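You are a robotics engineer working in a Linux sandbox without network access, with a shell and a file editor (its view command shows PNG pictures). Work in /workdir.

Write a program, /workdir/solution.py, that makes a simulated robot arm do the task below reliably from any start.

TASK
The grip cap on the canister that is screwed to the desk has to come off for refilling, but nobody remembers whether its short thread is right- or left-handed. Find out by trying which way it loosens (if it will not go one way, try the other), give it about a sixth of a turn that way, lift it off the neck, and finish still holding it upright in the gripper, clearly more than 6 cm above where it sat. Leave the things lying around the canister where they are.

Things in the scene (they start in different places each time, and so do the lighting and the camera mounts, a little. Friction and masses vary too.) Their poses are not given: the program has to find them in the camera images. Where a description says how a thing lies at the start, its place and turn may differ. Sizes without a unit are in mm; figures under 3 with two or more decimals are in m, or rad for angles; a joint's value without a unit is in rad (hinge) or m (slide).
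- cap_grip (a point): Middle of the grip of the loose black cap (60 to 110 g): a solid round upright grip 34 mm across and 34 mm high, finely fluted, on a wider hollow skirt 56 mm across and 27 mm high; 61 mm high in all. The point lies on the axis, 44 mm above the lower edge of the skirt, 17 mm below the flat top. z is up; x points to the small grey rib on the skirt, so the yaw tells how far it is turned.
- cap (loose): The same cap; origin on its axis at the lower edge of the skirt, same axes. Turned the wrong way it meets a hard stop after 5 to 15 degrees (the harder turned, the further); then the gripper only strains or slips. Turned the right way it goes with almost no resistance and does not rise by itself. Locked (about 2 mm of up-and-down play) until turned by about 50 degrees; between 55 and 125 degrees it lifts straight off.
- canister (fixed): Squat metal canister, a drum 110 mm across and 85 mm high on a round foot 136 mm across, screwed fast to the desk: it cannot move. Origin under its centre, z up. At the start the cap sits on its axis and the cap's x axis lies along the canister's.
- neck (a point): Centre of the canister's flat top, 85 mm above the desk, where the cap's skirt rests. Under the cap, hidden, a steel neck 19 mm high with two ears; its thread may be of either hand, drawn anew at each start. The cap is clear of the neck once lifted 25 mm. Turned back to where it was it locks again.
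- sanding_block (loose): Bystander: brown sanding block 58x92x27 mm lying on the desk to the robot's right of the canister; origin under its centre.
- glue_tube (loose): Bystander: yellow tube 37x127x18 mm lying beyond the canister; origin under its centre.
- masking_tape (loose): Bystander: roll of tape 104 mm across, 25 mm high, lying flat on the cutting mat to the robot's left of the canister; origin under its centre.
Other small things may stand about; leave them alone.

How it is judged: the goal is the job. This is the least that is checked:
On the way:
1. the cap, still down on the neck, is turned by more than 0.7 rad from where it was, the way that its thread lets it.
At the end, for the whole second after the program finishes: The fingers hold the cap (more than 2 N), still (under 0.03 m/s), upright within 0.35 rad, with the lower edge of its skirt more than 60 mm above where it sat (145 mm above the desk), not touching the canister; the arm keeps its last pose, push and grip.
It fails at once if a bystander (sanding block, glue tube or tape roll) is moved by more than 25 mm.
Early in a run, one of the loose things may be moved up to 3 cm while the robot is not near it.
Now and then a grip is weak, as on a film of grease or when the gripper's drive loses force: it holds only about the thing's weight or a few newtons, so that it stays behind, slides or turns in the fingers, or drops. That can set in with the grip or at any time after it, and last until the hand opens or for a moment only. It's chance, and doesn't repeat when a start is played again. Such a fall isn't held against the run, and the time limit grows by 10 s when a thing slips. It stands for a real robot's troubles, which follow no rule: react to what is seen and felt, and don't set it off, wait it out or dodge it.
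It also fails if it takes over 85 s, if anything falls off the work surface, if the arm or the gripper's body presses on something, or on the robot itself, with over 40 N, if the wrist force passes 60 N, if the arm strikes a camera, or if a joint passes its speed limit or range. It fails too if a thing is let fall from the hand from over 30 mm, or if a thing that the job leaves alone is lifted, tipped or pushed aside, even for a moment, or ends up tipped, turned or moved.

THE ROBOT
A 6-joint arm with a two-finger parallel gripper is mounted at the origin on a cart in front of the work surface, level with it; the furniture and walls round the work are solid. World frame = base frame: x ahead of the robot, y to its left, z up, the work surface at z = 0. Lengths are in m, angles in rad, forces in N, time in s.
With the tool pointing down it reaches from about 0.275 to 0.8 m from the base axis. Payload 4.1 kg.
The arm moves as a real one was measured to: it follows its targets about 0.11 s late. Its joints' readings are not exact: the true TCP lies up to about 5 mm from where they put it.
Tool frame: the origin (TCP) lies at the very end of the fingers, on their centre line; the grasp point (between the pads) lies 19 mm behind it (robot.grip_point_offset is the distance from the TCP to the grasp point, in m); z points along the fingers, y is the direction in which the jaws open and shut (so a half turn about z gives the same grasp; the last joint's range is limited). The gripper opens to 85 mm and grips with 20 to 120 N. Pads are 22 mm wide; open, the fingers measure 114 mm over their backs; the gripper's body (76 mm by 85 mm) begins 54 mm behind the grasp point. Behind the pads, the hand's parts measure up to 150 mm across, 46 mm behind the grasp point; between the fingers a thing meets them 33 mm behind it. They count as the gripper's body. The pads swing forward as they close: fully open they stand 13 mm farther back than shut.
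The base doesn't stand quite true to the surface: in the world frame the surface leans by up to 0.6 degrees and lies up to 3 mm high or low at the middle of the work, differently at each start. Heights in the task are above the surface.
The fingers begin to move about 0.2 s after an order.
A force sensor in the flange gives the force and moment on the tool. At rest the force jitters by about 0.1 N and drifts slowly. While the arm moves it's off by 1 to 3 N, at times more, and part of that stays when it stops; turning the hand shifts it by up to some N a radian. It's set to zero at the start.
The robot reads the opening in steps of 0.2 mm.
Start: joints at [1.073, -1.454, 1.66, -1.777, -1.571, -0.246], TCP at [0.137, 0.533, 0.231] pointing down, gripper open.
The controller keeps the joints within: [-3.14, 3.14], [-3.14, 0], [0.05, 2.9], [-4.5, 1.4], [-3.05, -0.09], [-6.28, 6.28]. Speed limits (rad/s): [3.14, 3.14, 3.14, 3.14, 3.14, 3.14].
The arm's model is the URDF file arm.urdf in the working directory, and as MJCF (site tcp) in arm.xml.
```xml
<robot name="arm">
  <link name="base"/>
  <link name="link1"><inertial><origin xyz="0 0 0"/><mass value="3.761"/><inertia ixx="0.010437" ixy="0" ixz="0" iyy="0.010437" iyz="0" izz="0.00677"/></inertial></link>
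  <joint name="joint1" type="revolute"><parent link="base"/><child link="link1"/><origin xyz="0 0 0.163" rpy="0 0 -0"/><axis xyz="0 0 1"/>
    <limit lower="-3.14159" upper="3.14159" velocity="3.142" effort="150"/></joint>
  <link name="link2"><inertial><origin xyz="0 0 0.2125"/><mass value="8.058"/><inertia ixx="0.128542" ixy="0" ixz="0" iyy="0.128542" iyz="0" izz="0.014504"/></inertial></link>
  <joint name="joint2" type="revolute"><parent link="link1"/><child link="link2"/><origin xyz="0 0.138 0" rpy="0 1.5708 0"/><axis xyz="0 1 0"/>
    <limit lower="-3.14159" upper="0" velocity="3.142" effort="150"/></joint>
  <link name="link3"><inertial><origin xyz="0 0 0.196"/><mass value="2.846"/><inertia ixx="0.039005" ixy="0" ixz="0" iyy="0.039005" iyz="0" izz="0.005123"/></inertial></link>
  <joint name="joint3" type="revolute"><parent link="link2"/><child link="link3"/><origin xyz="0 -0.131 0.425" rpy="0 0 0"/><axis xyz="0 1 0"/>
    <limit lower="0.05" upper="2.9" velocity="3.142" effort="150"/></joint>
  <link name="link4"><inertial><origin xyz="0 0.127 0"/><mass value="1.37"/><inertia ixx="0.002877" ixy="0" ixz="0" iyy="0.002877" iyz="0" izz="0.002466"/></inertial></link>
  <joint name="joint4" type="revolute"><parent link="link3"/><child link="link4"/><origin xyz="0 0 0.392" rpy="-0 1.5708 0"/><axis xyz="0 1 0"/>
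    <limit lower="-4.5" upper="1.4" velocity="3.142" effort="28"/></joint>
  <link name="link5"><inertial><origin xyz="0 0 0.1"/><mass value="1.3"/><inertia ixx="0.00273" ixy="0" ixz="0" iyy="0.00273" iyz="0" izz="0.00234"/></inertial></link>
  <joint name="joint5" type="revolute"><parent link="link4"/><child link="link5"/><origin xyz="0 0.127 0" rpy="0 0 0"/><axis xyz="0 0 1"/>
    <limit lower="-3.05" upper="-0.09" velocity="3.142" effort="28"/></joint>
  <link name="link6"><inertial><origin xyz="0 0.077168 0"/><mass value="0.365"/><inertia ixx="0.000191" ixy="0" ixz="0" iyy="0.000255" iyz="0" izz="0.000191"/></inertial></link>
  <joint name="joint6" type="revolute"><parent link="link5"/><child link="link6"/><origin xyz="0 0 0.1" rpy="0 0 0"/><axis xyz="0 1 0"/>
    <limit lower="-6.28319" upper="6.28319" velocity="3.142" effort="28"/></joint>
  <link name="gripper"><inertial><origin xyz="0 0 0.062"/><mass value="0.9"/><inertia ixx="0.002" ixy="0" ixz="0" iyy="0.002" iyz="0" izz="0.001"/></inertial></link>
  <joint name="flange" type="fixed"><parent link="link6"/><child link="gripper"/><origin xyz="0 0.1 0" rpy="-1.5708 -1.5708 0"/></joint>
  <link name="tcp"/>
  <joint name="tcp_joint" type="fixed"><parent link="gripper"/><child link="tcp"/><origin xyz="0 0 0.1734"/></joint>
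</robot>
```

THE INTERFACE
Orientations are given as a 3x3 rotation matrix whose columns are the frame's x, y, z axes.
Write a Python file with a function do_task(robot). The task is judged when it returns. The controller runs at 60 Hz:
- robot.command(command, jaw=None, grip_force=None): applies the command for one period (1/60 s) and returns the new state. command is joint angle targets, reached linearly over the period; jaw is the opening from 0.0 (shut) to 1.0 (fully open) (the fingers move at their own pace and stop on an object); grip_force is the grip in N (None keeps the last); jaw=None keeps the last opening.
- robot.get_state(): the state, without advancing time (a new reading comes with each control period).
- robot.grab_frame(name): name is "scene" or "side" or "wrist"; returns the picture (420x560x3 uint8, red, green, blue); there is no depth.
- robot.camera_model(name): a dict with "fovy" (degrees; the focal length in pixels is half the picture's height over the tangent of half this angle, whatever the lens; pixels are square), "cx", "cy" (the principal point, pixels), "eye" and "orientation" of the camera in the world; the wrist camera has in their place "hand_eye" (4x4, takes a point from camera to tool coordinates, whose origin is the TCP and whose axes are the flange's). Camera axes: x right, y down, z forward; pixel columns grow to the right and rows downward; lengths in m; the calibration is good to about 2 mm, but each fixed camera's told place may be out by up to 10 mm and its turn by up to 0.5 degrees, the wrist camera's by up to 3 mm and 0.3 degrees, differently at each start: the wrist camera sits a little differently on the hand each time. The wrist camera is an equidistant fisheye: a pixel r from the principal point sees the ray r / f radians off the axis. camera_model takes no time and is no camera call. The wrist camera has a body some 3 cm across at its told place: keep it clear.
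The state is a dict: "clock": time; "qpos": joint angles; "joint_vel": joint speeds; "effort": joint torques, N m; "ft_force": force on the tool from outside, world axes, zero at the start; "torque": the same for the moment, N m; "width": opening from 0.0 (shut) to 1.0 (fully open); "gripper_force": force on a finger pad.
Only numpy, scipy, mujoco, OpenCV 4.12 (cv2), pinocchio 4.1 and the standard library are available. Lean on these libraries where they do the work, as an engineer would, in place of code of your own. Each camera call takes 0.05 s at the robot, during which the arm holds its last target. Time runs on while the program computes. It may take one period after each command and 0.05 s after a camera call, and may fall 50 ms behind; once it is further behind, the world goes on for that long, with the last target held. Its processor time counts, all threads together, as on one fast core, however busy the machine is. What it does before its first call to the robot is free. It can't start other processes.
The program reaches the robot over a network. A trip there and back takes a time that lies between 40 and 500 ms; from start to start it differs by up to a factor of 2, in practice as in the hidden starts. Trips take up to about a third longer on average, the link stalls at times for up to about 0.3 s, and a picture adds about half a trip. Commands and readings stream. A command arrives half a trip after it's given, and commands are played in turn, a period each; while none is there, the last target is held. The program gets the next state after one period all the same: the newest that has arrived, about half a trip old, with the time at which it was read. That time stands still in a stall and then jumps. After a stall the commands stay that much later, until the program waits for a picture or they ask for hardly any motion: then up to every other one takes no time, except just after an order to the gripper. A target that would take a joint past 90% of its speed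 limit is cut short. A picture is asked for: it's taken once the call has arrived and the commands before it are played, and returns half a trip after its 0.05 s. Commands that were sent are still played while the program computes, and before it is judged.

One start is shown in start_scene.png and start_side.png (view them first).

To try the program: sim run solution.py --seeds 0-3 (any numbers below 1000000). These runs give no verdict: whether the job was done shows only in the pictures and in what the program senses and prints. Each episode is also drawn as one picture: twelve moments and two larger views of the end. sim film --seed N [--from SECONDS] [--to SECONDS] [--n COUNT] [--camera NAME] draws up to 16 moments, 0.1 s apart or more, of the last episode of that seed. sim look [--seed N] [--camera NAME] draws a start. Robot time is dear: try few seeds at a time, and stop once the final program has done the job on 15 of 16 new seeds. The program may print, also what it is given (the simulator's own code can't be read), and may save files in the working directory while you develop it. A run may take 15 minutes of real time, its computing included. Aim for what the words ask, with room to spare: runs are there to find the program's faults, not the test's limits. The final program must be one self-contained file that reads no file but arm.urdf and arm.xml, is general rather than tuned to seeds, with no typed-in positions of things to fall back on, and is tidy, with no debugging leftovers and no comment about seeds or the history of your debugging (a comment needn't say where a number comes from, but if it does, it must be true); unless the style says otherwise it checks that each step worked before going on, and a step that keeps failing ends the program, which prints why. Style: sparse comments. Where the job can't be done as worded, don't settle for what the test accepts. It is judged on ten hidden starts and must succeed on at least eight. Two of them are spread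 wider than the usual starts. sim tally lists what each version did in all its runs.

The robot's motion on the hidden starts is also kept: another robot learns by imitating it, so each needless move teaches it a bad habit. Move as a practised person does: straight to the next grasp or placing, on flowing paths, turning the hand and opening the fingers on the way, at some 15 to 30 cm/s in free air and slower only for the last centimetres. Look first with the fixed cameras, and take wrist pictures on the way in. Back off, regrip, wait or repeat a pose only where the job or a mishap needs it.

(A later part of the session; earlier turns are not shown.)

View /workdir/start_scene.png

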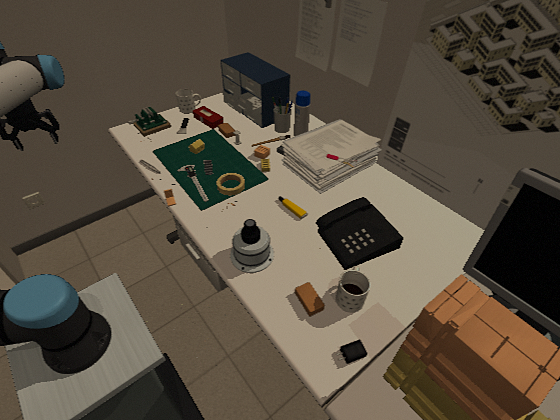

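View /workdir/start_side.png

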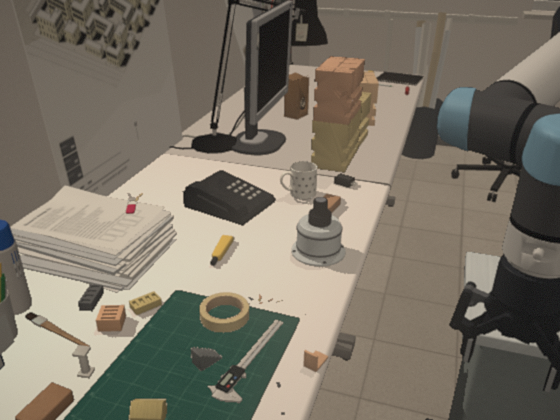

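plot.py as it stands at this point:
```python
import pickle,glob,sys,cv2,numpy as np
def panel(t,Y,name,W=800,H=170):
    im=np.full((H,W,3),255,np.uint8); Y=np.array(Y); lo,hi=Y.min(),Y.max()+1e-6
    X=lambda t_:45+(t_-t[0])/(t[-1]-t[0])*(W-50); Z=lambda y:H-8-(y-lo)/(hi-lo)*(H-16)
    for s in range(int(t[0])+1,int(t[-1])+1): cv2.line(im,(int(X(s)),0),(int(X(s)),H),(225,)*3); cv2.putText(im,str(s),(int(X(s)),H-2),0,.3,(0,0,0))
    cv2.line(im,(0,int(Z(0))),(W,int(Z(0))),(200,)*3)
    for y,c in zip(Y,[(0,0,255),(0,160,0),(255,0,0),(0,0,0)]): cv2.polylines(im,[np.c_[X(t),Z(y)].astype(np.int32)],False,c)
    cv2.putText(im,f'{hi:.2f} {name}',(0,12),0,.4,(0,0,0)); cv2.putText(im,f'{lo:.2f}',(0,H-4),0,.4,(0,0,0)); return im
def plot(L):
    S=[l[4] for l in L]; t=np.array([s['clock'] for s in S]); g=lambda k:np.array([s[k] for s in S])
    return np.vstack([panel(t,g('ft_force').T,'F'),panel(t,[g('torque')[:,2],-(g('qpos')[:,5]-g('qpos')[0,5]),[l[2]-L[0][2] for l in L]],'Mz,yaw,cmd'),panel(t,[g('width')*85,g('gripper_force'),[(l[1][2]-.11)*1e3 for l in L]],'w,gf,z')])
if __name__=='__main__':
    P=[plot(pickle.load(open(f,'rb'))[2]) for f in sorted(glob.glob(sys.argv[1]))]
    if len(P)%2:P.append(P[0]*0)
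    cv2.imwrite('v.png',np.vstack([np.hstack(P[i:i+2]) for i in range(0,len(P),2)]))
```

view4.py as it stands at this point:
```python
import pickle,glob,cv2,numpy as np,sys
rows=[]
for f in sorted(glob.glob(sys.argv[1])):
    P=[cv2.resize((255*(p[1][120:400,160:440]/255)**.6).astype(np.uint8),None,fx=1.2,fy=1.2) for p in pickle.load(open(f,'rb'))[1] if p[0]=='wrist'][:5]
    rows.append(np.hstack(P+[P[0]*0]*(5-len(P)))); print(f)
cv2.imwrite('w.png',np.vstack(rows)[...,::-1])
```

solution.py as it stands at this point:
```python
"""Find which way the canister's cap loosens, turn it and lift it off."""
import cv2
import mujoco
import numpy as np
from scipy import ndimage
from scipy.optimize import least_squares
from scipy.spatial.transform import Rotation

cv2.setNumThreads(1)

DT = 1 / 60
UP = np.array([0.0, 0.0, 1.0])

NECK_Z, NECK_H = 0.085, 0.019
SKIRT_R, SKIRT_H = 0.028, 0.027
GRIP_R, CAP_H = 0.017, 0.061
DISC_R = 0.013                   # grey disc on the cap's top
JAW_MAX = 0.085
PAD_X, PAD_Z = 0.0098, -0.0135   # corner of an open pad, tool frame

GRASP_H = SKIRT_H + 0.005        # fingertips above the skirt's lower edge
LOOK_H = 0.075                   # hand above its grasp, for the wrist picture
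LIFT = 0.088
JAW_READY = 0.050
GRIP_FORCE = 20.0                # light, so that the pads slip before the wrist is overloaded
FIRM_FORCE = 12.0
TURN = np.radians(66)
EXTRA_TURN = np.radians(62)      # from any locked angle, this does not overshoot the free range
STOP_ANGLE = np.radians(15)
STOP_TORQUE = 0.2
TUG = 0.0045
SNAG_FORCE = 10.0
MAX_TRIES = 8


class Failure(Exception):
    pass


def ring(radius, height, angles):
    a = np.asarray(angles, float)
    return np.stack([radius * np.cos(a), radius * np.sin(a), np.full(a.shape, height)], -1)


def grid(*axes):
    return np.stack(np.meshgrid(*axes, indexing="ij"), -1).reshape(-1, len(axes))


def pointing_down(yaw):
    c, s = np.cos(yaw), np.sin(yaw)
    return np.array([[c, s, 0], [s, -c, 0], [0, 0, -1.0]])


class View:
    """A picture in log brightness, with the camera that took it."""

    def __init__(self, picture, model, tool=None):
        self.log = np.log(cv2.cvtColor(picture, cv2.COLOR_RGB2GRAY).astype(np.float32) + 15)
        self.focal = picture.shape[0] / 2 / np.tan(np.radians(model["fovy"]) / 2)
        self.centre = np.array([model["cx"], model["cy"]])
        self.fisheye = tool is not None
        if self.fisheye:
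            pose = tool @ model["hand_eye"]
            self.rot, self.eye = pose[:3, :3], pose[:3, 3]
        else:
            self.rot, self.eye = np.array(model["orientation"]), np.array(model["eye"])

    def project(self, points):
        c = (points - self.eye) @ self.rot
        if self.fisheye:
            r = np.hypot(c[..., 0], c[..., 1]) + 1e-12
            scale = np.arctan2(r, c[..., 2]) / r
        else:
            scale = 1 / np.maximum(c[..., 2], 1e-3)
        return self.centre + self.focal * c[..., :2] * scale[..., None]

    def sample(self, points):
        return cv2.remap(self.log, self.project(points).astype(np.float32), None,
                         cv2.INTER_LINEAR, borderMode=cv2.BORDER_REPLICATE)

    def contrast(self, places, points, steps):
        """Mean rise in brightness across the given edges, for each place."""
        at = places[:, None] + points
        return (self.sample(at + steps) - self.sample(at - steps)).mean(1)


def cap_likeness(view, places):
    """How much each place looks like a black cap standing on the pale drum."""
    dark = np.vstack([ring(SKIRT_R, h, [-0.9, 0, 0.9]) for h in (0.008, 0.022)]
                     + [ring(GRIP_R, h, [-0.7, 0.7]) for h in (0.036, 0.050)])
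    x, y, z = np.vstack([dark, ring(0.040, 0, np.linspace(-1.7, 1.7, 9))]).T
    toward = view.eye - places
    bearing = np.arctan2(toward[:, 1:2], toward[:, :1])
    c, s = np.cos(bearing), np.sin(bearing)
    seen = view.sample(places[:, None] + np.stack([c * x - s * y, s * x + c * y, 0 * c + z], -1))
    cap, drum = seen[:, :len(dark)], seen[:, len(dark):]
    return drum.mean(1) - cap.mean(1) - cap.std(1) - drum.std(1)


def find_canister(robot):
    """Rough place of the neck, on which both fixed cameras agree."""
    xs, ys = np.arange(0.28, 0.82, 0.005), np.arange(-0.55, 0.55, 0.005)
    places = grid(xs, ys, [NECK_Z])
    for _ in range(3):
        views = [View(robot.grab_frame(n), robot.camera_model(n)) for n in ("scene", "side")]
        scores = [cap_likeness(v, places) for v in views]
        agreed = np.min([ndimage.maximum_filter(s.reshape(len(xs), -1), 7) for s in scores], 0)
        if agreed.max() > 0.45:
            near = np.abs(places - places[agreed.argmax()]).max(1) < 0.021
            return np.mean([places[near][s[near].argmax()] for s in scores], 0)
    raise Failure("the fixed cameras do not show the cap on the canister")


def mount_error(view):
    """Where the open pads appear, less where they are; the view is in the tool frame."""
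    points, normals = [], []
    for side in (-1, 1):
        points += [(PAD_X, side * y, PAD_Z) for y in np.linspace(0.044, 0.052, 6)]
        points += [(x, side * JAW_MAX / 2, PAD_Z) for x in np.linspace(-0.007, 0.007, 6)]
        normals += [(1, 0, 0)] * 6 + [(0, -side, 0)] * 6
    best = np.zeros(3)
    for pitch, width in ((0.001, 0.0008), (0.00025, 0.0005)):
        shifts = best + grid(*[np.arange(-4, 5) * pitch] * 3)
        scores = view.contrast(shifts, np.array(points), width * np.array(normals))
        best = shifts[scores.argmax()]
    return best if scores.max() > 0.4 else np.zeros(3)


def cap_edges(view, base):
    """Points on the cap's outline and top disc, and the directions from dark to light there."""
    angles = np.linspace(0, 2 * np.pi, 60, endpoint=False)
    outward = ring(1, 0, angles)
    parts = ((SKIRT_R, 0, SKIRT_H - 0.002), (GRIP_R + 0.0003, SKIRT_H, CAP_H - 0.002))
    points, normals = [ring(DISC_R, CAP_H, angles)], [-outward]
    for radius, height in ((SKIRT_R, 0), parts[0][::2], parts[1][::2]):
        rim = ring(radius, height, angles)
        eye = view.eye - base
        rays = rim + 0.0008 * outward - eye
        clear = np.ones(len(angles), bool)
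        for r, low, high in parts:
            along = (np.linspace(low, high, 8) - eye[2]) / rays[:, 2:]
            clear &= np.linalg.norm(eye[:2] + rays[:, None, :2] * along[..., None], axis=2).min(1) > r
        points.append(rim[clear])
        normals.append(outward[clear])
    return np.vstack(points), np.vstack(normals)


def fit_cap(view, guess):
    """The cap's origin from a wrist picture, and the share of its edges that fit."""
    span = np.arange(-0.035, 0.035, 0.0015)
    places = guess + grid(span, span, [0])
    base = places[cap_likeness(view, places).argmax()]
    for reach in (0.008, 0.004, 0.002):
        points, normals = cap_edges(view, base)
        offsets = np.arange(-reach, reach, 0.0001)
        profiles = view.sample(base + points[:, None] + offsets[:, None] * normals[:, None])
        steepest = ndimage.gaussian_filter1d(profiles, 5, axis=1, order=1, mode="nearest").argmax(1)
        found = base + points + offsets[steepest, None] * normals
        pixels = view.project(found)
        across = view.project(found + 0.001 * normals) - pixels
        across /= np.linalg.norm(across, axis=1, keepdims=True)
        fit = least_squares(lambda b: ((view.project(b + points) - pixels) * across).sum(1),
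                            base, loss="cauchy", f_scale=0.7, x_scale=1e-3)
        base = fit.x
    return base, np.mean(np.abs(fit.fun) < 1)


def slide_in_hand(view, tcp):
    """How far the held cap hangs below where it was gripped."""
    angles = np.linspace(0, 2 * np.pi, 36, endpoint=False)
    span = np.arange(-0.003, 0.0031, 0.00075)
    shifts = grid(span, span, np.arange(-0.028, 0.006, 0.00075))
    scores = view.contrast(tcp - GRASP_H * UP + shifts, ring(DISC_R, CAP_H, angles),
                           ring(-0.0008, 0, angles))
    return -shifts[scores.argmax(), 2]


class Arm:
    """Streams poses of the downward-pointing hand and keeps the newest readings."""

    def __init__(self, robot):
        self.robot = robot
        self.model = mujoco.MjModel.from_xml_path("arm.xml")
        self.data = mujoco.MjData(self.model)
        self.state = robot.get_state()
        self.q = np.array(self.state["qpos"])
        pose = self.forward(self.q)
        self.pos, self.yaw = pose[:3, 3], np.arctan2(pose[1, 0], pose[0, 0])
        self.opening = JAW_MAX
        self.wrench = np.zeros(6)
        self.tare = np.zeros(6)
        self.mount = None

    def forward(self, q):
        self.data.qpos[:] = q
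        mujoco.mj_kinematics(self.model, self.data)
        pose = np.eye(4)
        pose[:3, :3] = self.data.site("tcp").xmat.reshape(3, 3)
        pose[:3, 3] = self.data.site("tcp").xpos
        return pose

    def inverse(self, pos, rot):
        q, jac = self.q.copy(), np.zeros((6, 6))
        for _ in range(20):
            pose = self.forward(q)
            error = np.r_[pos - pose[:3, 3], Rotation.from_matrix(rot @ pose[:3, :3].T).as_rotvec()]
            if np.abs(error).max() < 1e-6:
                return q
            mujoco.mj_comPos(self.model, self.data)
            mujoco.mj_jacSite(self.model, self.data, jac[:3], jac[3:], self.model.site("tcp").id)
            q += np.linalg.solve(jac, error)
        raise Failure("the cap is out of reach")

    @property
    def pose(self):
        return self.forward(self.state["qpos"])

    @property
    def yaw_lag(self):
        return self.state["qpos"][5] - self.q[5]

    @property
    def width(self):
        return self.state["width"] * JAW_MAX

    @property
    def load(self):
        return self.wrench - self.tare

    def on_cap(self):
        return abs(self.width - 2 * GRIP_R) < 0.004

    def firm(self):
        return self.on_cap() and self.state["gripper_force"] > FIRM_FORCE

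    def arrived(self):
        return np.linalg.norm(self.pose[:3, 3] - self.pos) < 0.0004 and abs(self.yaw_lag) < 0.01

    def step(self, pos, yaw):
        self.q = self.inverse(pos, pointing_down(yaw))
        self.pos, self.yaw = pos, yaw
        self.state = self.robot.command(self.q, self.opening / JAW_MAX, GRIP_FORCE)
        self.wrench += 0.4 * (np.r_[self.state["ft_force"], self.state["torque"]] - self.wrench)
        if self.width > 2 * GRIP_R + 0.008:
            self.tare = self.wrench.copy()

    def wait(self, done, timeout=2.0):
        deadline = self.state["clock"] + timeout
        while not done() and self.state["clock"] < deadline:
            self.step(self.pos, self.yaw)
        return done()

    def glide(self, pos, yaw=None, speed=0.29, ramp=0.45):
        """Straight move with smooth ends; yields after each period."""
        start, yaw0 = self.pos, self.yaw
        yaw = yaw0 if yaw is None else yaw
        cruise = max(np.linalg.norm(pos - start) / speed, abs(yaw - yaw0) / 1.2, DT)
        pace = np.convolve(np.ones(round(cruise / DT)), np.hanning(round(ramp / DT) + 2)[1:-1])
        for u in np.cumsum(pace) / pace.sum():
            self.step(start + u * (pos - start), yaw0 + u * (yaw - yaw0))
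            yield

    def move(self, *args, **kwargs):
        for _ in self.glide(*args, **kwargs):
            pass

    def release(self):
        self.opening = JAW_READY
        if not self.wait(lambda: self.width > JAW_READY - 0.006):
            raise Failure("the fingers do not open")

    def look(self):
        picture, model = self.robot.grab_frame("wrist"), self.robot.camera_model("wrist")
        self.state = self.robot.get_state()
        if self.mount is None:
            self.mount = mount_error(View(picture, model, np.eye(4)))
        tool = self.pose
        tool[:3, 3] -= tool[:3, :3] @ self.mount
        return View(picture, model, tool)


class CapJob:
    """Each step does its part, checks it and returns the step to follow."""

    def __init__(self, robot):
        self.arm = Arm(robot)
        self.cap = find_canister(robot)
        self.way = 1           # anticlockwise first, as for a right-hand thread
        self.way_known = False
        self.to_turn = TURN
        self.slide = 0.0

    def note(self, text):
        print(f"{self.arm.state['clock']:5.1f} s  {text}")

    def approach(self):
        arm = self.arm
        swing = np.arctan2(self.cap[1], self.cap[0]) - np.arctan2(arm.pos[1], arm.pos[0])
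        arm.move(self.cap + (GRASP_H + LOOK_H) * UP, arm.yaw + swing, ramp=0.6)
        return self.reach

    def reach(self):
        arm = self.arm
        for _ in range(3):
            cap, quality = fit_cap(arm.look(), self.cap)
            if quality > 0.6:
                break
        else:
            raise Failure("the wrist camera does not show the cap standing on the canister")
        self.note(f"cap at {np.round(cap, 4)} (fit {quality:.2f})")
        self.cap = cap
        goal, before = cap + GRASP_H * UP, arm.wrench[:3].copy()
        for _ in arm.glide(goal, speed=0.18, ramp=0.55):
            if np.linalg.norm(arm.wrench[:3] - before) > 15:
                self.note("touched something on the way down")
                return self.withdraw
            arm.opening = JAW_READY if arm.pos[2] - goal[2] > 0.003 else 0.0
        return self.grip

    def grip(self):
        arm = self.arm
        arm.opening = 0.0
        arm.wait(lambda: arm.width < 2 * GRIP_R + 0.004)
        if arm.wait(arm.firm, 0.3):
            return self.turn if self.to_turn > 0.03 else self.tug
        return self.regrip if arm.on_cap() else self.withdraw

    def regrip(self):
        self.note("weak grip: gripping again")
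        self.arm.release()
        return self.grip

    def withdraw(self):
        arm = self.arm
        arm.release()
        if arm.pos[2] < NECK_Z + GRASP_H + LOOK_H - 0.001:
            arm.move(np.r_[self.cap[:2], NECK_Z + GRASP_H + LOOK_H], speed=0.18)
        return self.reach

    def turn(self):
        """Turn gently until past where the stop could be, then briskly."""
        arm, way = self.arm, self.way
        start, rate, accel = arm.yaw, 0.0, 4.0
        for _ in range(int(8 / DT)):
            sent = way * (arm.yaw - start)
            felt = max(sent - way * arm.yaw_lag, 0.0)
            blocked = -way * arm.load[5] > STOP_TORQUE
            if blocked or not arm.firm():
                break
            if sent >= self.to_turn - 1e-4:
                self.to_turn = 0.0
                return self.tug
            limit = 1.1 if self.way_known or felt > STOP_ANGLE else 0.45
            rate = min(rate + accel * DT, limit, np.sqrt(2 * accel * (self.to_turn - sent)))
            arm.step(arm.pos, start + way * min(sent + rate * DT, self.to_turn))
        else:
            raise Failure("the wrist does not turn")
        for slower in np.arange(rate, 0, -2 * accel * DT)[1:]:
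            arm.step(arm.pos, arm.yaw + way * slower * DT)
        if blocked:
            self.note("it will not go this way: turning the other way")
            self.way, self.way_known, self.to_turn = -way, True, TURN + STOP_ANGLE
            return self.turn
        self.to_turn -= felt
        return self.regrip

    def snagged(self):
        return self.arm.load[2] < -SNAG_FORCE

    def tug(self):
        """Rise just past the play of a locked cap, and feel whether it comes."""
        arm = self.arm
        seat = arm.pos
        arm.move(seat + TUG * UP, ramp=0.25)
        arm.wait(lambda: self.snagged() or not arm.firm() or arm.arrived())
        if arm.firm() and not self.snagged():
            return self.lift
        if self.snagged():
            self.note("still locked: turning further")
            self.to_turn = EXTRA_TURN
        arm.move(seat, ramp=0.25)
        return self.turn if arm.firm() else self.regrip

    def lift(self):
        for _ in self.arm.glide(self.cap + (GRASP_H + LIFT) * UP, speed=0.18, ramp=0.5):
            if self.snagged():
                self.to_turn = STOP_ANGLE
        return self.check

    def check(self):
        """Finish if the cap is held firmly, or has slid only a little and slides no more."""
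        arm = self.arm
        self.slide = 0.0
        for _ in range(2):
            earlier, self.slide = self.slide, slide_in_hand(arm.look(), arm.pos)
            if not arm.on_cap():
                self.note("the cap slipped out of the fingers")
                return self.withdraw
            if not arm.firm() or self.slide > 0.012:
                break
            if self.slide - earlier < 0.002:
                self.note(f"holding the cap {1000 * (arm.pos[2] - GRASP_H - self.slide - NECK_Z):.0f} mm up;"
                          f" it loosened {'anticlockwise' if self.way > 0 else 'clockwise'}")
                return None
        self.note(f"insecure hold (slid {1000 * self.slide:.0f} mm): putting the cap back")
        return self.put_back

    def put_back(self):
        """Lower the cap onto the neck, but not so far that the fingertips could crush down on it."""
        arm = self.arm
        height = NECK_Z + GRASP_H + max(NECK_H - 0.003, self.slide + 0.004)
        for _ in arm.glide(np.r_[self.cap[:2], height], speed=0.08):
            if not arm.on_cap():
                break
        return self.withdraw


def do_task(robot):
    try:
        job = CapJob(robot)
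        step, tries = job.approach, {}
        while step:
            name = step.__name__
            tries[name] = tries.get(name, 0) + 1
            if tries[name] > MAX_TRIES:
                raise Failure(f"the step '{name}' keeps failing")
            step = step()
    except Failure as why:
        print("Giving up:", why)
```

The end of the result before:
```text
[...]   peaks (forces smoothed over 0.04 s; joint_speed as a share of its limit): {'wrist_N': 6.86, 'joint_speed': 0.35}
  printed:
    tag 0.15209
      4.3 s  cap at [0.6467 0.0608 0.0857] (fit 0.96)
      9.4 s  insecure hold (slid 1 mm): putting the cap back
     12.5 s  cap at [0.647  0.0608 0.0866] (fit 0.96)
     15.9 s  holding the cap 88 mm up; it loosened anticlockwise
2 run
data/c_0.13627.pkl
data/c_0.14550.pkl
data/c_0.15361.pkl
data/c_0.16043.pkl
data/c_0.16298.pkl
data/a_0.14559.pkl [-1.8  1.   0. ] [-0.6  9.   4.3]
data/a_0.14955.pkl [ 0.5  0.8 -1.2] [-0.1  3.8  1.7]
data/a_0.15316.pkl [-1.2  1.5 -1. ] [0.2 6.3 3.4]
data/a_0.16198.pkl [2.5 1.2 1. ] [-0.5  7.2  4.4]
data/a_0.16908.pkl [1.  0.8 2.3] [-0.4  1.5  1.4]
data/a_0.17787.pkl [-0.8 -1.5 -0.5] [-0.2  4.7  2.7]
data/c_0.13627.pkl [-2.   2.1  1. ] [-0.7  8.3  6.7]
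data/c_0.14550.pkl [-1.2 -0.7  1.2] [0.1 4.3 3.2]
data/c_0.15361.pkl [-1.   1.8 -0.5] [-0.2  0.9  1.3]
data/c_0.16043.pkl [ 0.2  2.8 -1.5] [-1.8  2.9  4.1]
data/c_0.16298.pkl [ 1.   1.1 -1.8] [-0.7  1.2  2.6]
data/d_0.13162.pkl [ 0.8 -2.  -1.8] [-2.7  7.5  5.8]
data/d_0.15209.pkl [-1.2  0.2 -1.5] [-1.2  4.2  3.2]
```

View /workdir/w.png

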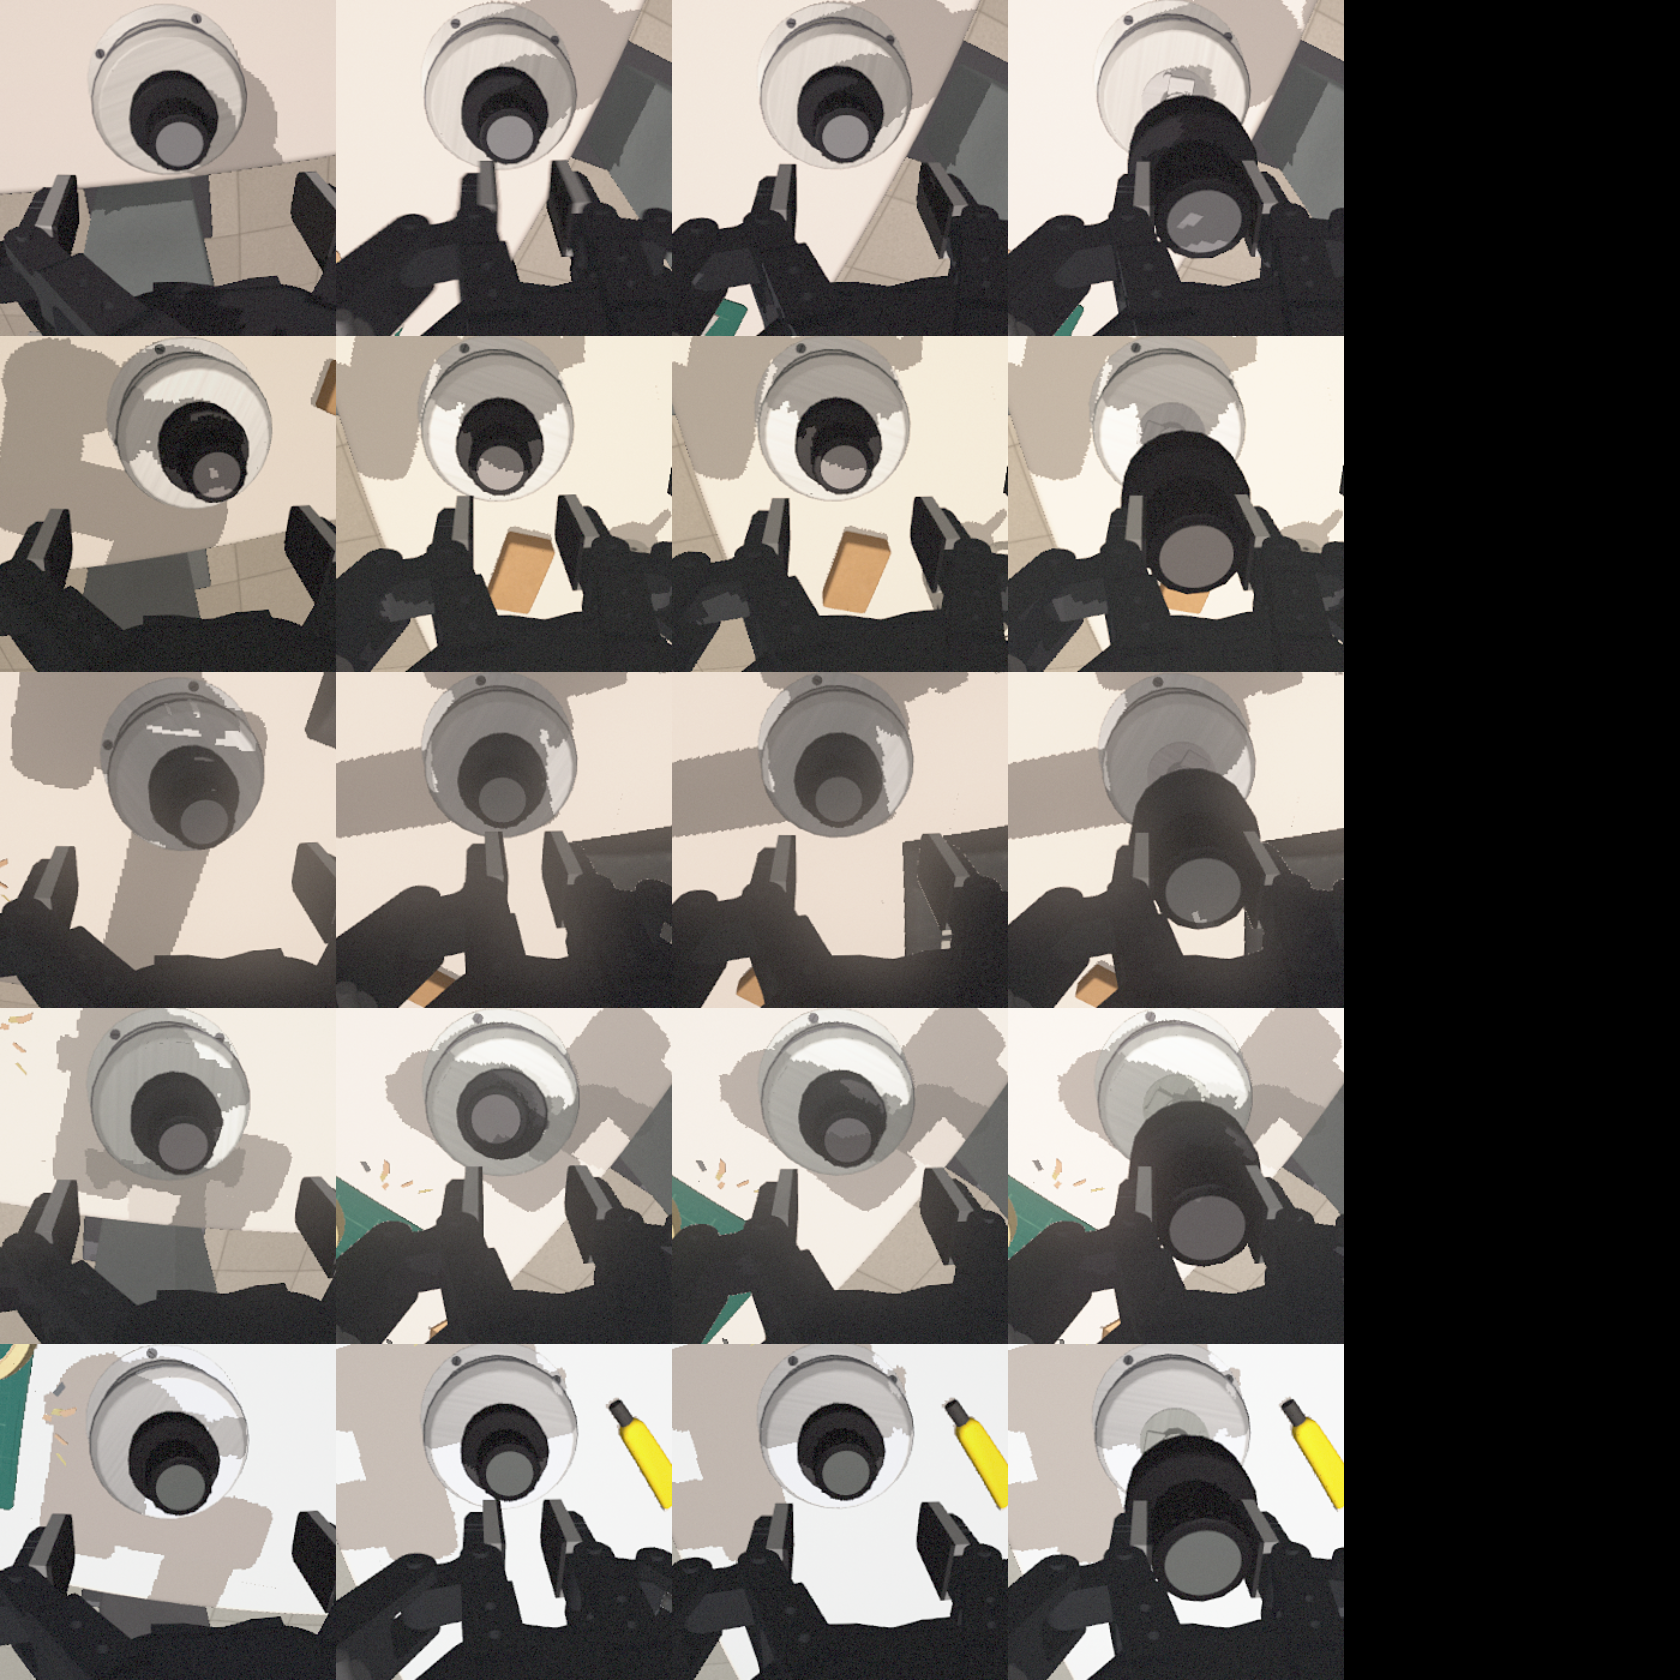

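```bash
cd /workdir; python3 plot.py 'data/d_0.?????.pkl'; python3 view4.py 'data/d_0.?????.pkl'; sim film --seed 15 --from 9.5 --to 15 --n 12 --camera wrist
```

View /workdir/v.png

View /workdir/w.png

```text
data/d_0.13162.pkl
data/d_0.15209.pkl
picture: /workdir/pics/part_0_15.png
```

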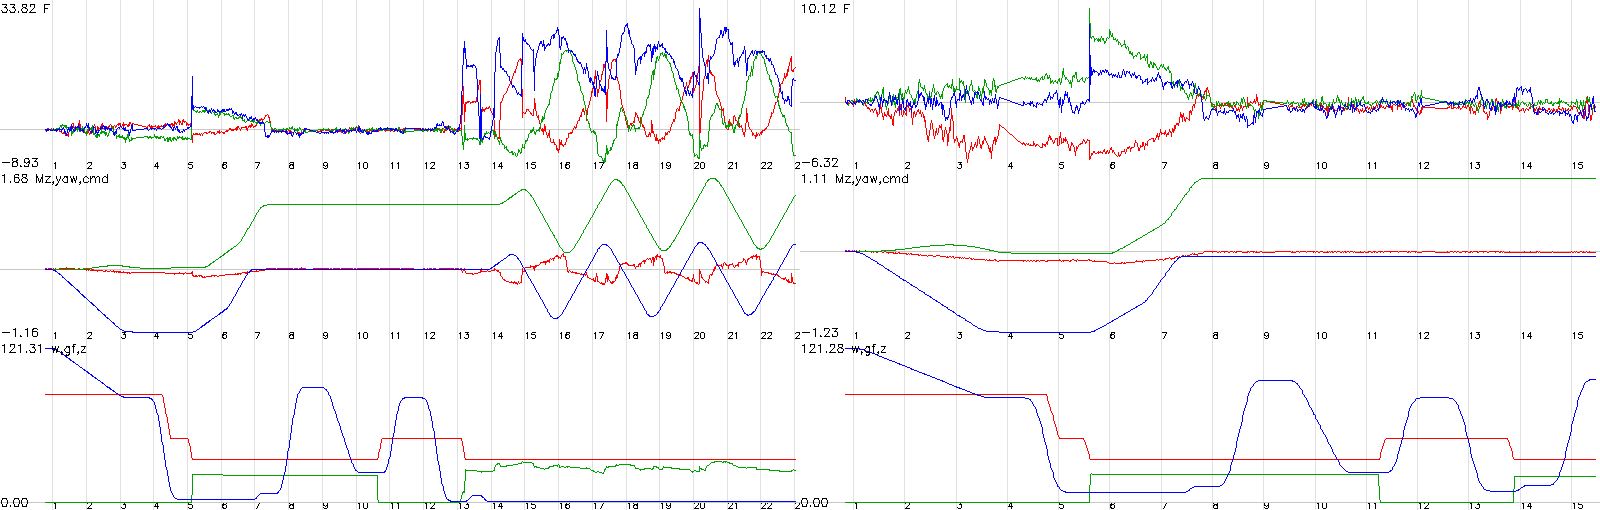

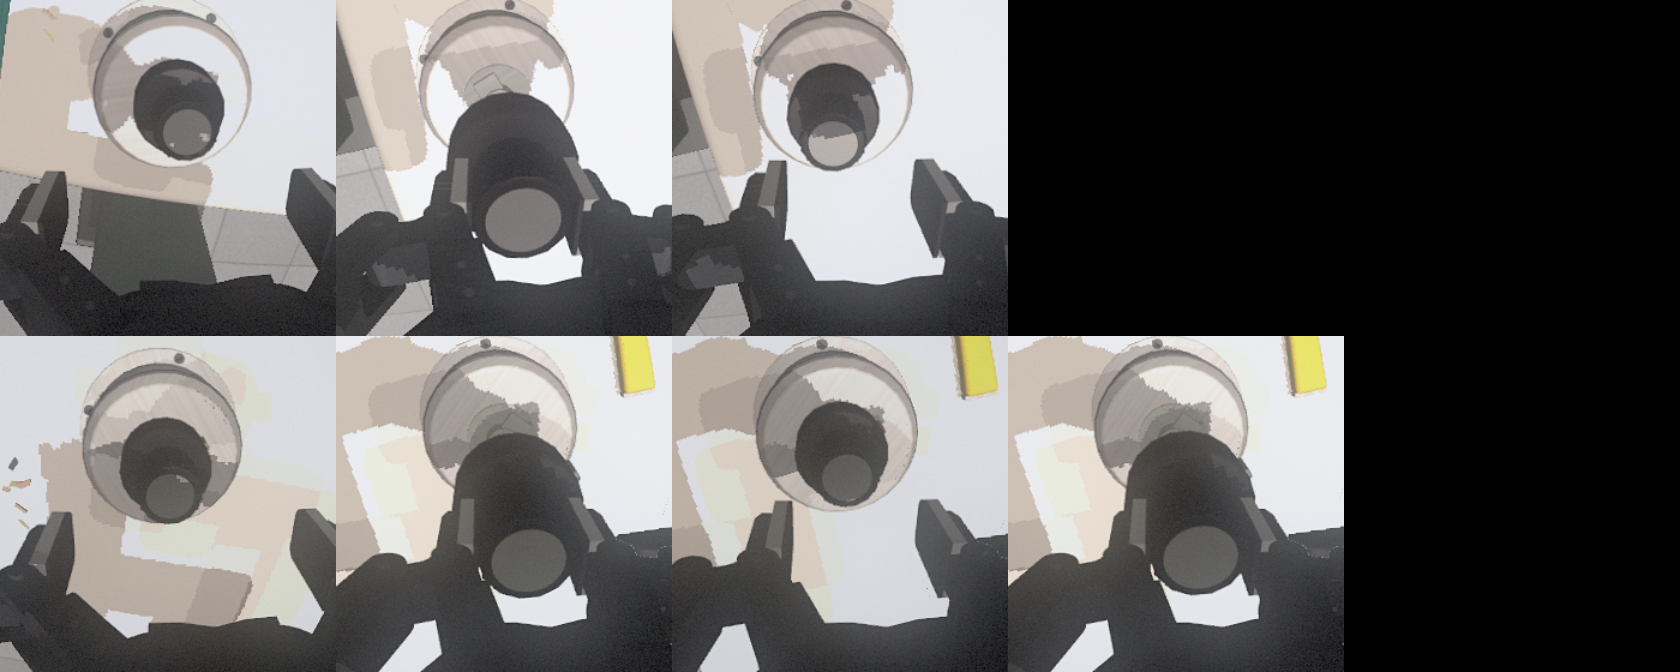

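```bash
cd /workdir; python3 - <<'E'
s=open('solution.py').read()
def rep(a,b):
    global s
    assert s.count(a)==1,a
    s=s.replace(a,b)
a=s.index("def cap_edges"); b=s.index("def slide_in_hand")
s=s[:a]+'''def cap_edges(eye):
    """Points on the cap's outline and top disc, with the way from dark to light; cap frame."""
    angles = np.linspace(0, 2 * np.pi, 60, endpoint=False)
    outward = ring(1, 0, angles)
    skirt_top, grip_top = SKIRT_H - 0.002, CAP_H - 0.002
    points, normals = [ring(DISC_R, CAP_H, angles)], [-outward]
    for radius, height in ((SKIRT_R, 0), (SKIRT_R, skirt_top), (GRIP_R, grip_top)):
        rim = ring(radius, height, angles)
        rays = rim + 0.0008 * outward - eye
        clear = np.ones(len(angles), bool)
        for r, low, high in ((SKIRT_R, 0, skirt_top), (GRIP_R, SKIRT_H, grip_top)):
            along = (np.linspace(low, high, 8) - eye[2]) / rays[:, 2:]
            passing = eye[:2] + rays[:, None, :2] * along[..., None]
            clear &= np.linalg.norm(passing, axis=2).min(1) > r
        points.append(rim[clear])
        normals.append(outward[clear])
    return np.vstack(points), np.vstack(normals)


def fit_cap(view, guess, may_lean):
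    """The cap's origin and axis from a wrist picture, and the share of its edges that fit."""
    def lean(x):
        return Rotation.from_rotvec([*x[3:], 0] if may_lean else [0, 0, 0])

    def misses(x):
        return ((view.project(x[:3] + lean(x).apply(points)) - pixels) * across).sum(1)

    span = np.arange(-0.035, 0.035, 0.0015)
    places = guess + grid(span, span, [0])
    x = np.r_[places[cap_likeness(view, places).argmax()], [0, 0] if may_lean else []]
    for reach in (0.010, 0.007, 0.004, 0.002):
        points, normals = cap_edges(lean(x).inv().apply(view.eye - x[:3]))
        rim, normals = x[:3] + lean(x).apply(points), lean(x).apply(normals)
        offsets = np.arange(-reach, reach, 0.0001)
        profiles = view.sample(rim[:, None] + offsets[:, None] * normals[:, None])
        slopes = ndimage.gaussian_filter1d(profiles, 5, axis=1, order=1, mode="nearest")
        found = rim + offsets[slopes.argmax(1), None] * normals
        pixels = view.project(found)
        across = view.project(found + 0.001 * normals) - pixels
        across /= np.linalg.norm(across, axis=1, keepdims=True)
        fit = least_squares(misses, x, loss="cauchy", f_scale=350 * reach, x_scale="jac")
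        x = fit.x
    return x[:3], lean(x).apply(UP), np.mean(np.abs(fit.fun) < 1)


'''+s[b:]
a=s.index("    def reach(self"); b=s.index("        for _ in arm.glide(goal")
s=s[:a]+'''    def locate(self):
        """Set the origin to grasp at: on the neck's axis, unless the cap has landed off it."""
        disturbed = self.neck is not None
        for _ in range(3):
            origin, axis, quality = fit_cap(self.arm.look(), self.cap, may_lean=disturbed)
            if quality > 0.6:
                break
        else:
            raise Failure("the wrist camera does not show the cap standing on the canister")
        self.note(f"cap at {np.round(origin, 4)}, leaning {np.arccos(axis[2]):.2f} rad")
        if not disturbed:
            self.neck = origin
        grip = origin + (SKIRT_H + CAP_H) / 2 * axis
        on_neck = np.linalg.norm((grip - self.neck)[:2]) < 0.009
        height = origin[2] + SKIRT_R * np.linalg.norm(axis[:2])
        self.cap = np.r_[(self.neck if on_neck else grip)[:2], height]

    def reach(self):
        arm = self.arm
        self.locate()
        goal, before = self.cap + GRASP_H * UP, arm.wrench[:3].copy()
'''+s[b:]
rep("        self.way = 1 ","        self.neck = None\n        self.way = 1 ")
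rep('''        if blocked:
            self.note("it will''','''        if blocked and self.way_known:
            self.note("it is jammed both ways: starting afresh")
            self.way_known, self.to_turn = False, 0.0
            return self.withdraw
        if blocked:
            self.note("it will''')
rep("height = NECK_Z + GRASP_H + max(","height = self.neck[2] + GRASP_H + max(")
rep("arm.glide(np.r_[self.cap[:2], height]","arm.glide(np.r_[self.neck[:2], height]")
rep("self.slide - NECK_Z)","self.slide - self.neck[2])")
open('solution.py','w').write(s)
E
cat > t5.py <<'E'
from solution import *
import pickle,glob,time
np.set_printoptions(precision=1,suppress=True,linewidth=150)
class R: 
    def get_state(s): return {'qpos':np.zeros(6)}
A=Arm(R())
for f in sorted(glob.glob('data/[abcd]_0.?????.pkl')):
    m,P,L=pickle.load(open(f,'rb')); first=None
    for n,p,mod,st in P:
        if n!='wrist': continue
        T=A.forward(st['qpos']); T0=T.copy(); T[:3,3]-=T[:3,:3]@m; v=View(p,mod,T)
        if st['gripper_force']>1: print(f,'held',round(slide_in_hand(v,T0[:3,3])*1e3,1)); continue
        g=np.r_[T0[:2,3],.085]
        for ml in([False,True] if first is None else [True]):
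            t=time.time(); o,a,q=fit_cap(v,g,ml); t=time.time()-t
            if first is None: first=o
            print(f,ml,(o-first)*1e3,np.degrees(a[:2]),round(q,2),round(t,3))
E
python3 t5.py
```

```text
data/a_0.14559.pkl False [0. 0. 0.] [0. 0.] 0.97 0.019
data/a_0.14559.pkl True [ 0.1  0.2 -1.1] [-0.7 -0.6] 0.99 0.014
data/a_0.14559.pkl held 1.0
data/a_0.14955.pkl False [0. 0. 0.] [0. 0.] 0.95 0.015
data/a_0.14955.pkl True [ 0.4  0.3 -1.4] [-1.1 -0.5] 0.99 0.016
data/a_0.14955.pkl held 0.2
data/a_0.15316.pkl False [0. 0. 0.] [0. 0.] 0.93 0.015
data/a_0.15316.pkl True [ 0.2  0.6 -0.7] [-0.5 -0.8] 0.97 0.017
data/a_0.15316.pkl held -0.5
data/a_0.16198.pkl False [0. 0. 0.] [0. 0.] 0.98 0.015
data/a_0.16198.pkl True [ 0.1  0.5 -0.9] [-0.6 -0.7] 0.96 0.015
data/a_0.16198.pkl held -0.5
data/a_0.16908.pkl False [0. 0. 0.] [0. 0.] 0.99 0.014
data/a_0.16908.pkl True [ 0.   0.2 -0.6] [-0.2 -0.4] 0.98 0.016
data/a_0.16908.pkl held -1.3
data/a_0.17787.pkl False [0. 0. 0.] [0. 0.] 0.96 0.014
data/a_0.17787.pkl True [ 0.1  0.2 -0.4] [-0.3 -0.4] 0.98 0.016
data/a_0.17787.pkl held -0.5
data/b_0.14559.pkl False [0. 0. 0.] [0. 0.] 0.97 0.014
data/b_0.14559.pkl True [ 0.1  0.2 -1.1] [-0.7 -0.6] 0.99 0.015
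data/b_0.14559.pkl True [-0.5  3.3 -1.2] [-0.4 -0. ] 0.99 0.015
data/b_0.14955.pkl False [0. 0. 0.] [0. 0.] 0.94 0.015
data/b_0.14955.pkl True [ 0.3  0.4 -1.5] [-1.  -0.6] 0.99 0.017
data/b_0.14955.pkl True [ 0.1  0.4 -1.2] [-0.5 -0.8] 0.96 0.018
data/b_0.14955.pkl True [ 0.2  0.3 -1.3] [-0.5 -0.7] 0.98 0.017
data/b_0.14955.pkl held 0.2
data/b_0.15316.pkl False [0. 0. 0.] [0. 0.] 0.93 0.016
data/b_0.15316.pkl True [ 0.1  0.6 -0.8] [-0.5 -0.8] 0.97 0.018
data/b_0.15316.pkl True [-0.4  0.3 -1. ] [ 0.1 -0.9] 0.99 0.015
data/b_0.17787.pkl False [0. 0. 0.] [0. 0.] 0.96 0.015
data/b_0.17787.pkl True [ 0.1  0.2 -0.4] [-0.3 -0.4] 0.98 0.016
data/b_0.17787.pkl held -2.0
data/c_0.13627.pkl False [0. 0. 0.] [0. 0.] 0.99 0.015
data/c_0.13627.pkl True [ 0.1 -0.3 -0.9] [-0.6  0.3] 1.0 0.017
data/c_0.13627.pkl True [-0.4  2.9 -0.4] [-0.4  0.6] 0.99 0.019
data/c_0.13627.pkl True [-0.2  2.8 -1.6] [-0.4  0.6] 0.99 0.016
data/c_0.13627.pkl held -2.0
data/c_0.14550.pkl False [0. 0. 0.] [0. 0.] 0.98 0.016
data/c_0.14550.pkl True [ 0.   0.4 -0.5] [-0.3 -0.6] 0.99 0.016
data/c_0.14550.pkl True [-0.4  0.1  1.5] [-2.8  0.3] 1.0 0.015
data/c_0.14550.pkl True [-0.  -0.5 -1.2] [ 0.5 -0.7] 0.99 0.016
data/c_0.14550.pkl held -0.5
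data/c_0.15361.pkl False [0. 0. 0.] [0. 0.] 0.96 0.016
data/c_0.15361.pkl True [ 0.1  0.  -1.5] [-1.  -0.4] 0.96 0.019
data/c_0.15361.pkl True [-1.1  0.9  0.8] [-2.6  2.6] 0.97 0.017
data/c_0.15361.pkl True [-0.9  0.8 -0.1] [-2.6  2.7] 0.98 0.017
data/c_0.15361.pkl held -1.3
data/c_0.16043.pkl False [0. 0. 0.] [0. 0.] 0.97 0.014
data/c_0.16043.pkl True [ 0.1  0.1 -0.8] [-0.5 -0.3] 0.98 0.015
data/c_0.16043.pkl True [ 5.4  2.3 -1.4] [-17.2   0.6] 0.56 0.027
data/c_0.16043.pkl True [-0.4  1.5 -0.8] [-0.2  0.3] 0.99 0.015
data/c_0.16043.pkl held -0.5
data/c_0.16298.pkl False [0. 0. 0.] [0. 0.] 0.99 0.014
data/c_0.16298.pkl True [ 0.3  0.  -1.1] [-0.9 -0.3] 0.99 0.015
data/c_0.16298.pkl True [-0.1 -0.6 -0.8] [-0.3 -0.4] 0.99 0.017
data/c_0.16298.pkl True [ 0.1 -0.6 -1.8] [-0.3 -0.3] 0.99 0.016
data/c_0.16298.pkl held -1.3
data/d_0.13162.pkl False [0. 0. 0.] [0. 0.] 0.95 0.015
data/d_0.13162.pkl True [ 0.1  0.6 -1.1] [-0.5 -1. ] 0.98 0.015
data/d_0.13162.pkl held -0.5
data/d_0.13162.pkl True [-1.4  0.1  3. ] [-3.8 -3. ] 1.0 0.019
data/d_0.15209.pkl False [0. 0. 0.] [0. 0.] 0.96 0.015
data/d_0.15209.pkl True [ 0.1 -0.1 -0.9] [-0.6 -0. ] 0.98 0.017
data/d_0.15209.pkl held -0.5
data/d_0.15209.pkl True [0.2 0.2 0.2] [-0.  -0.5] 0.96 0.018
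data/d_0.15209.pkl held 0.2
```

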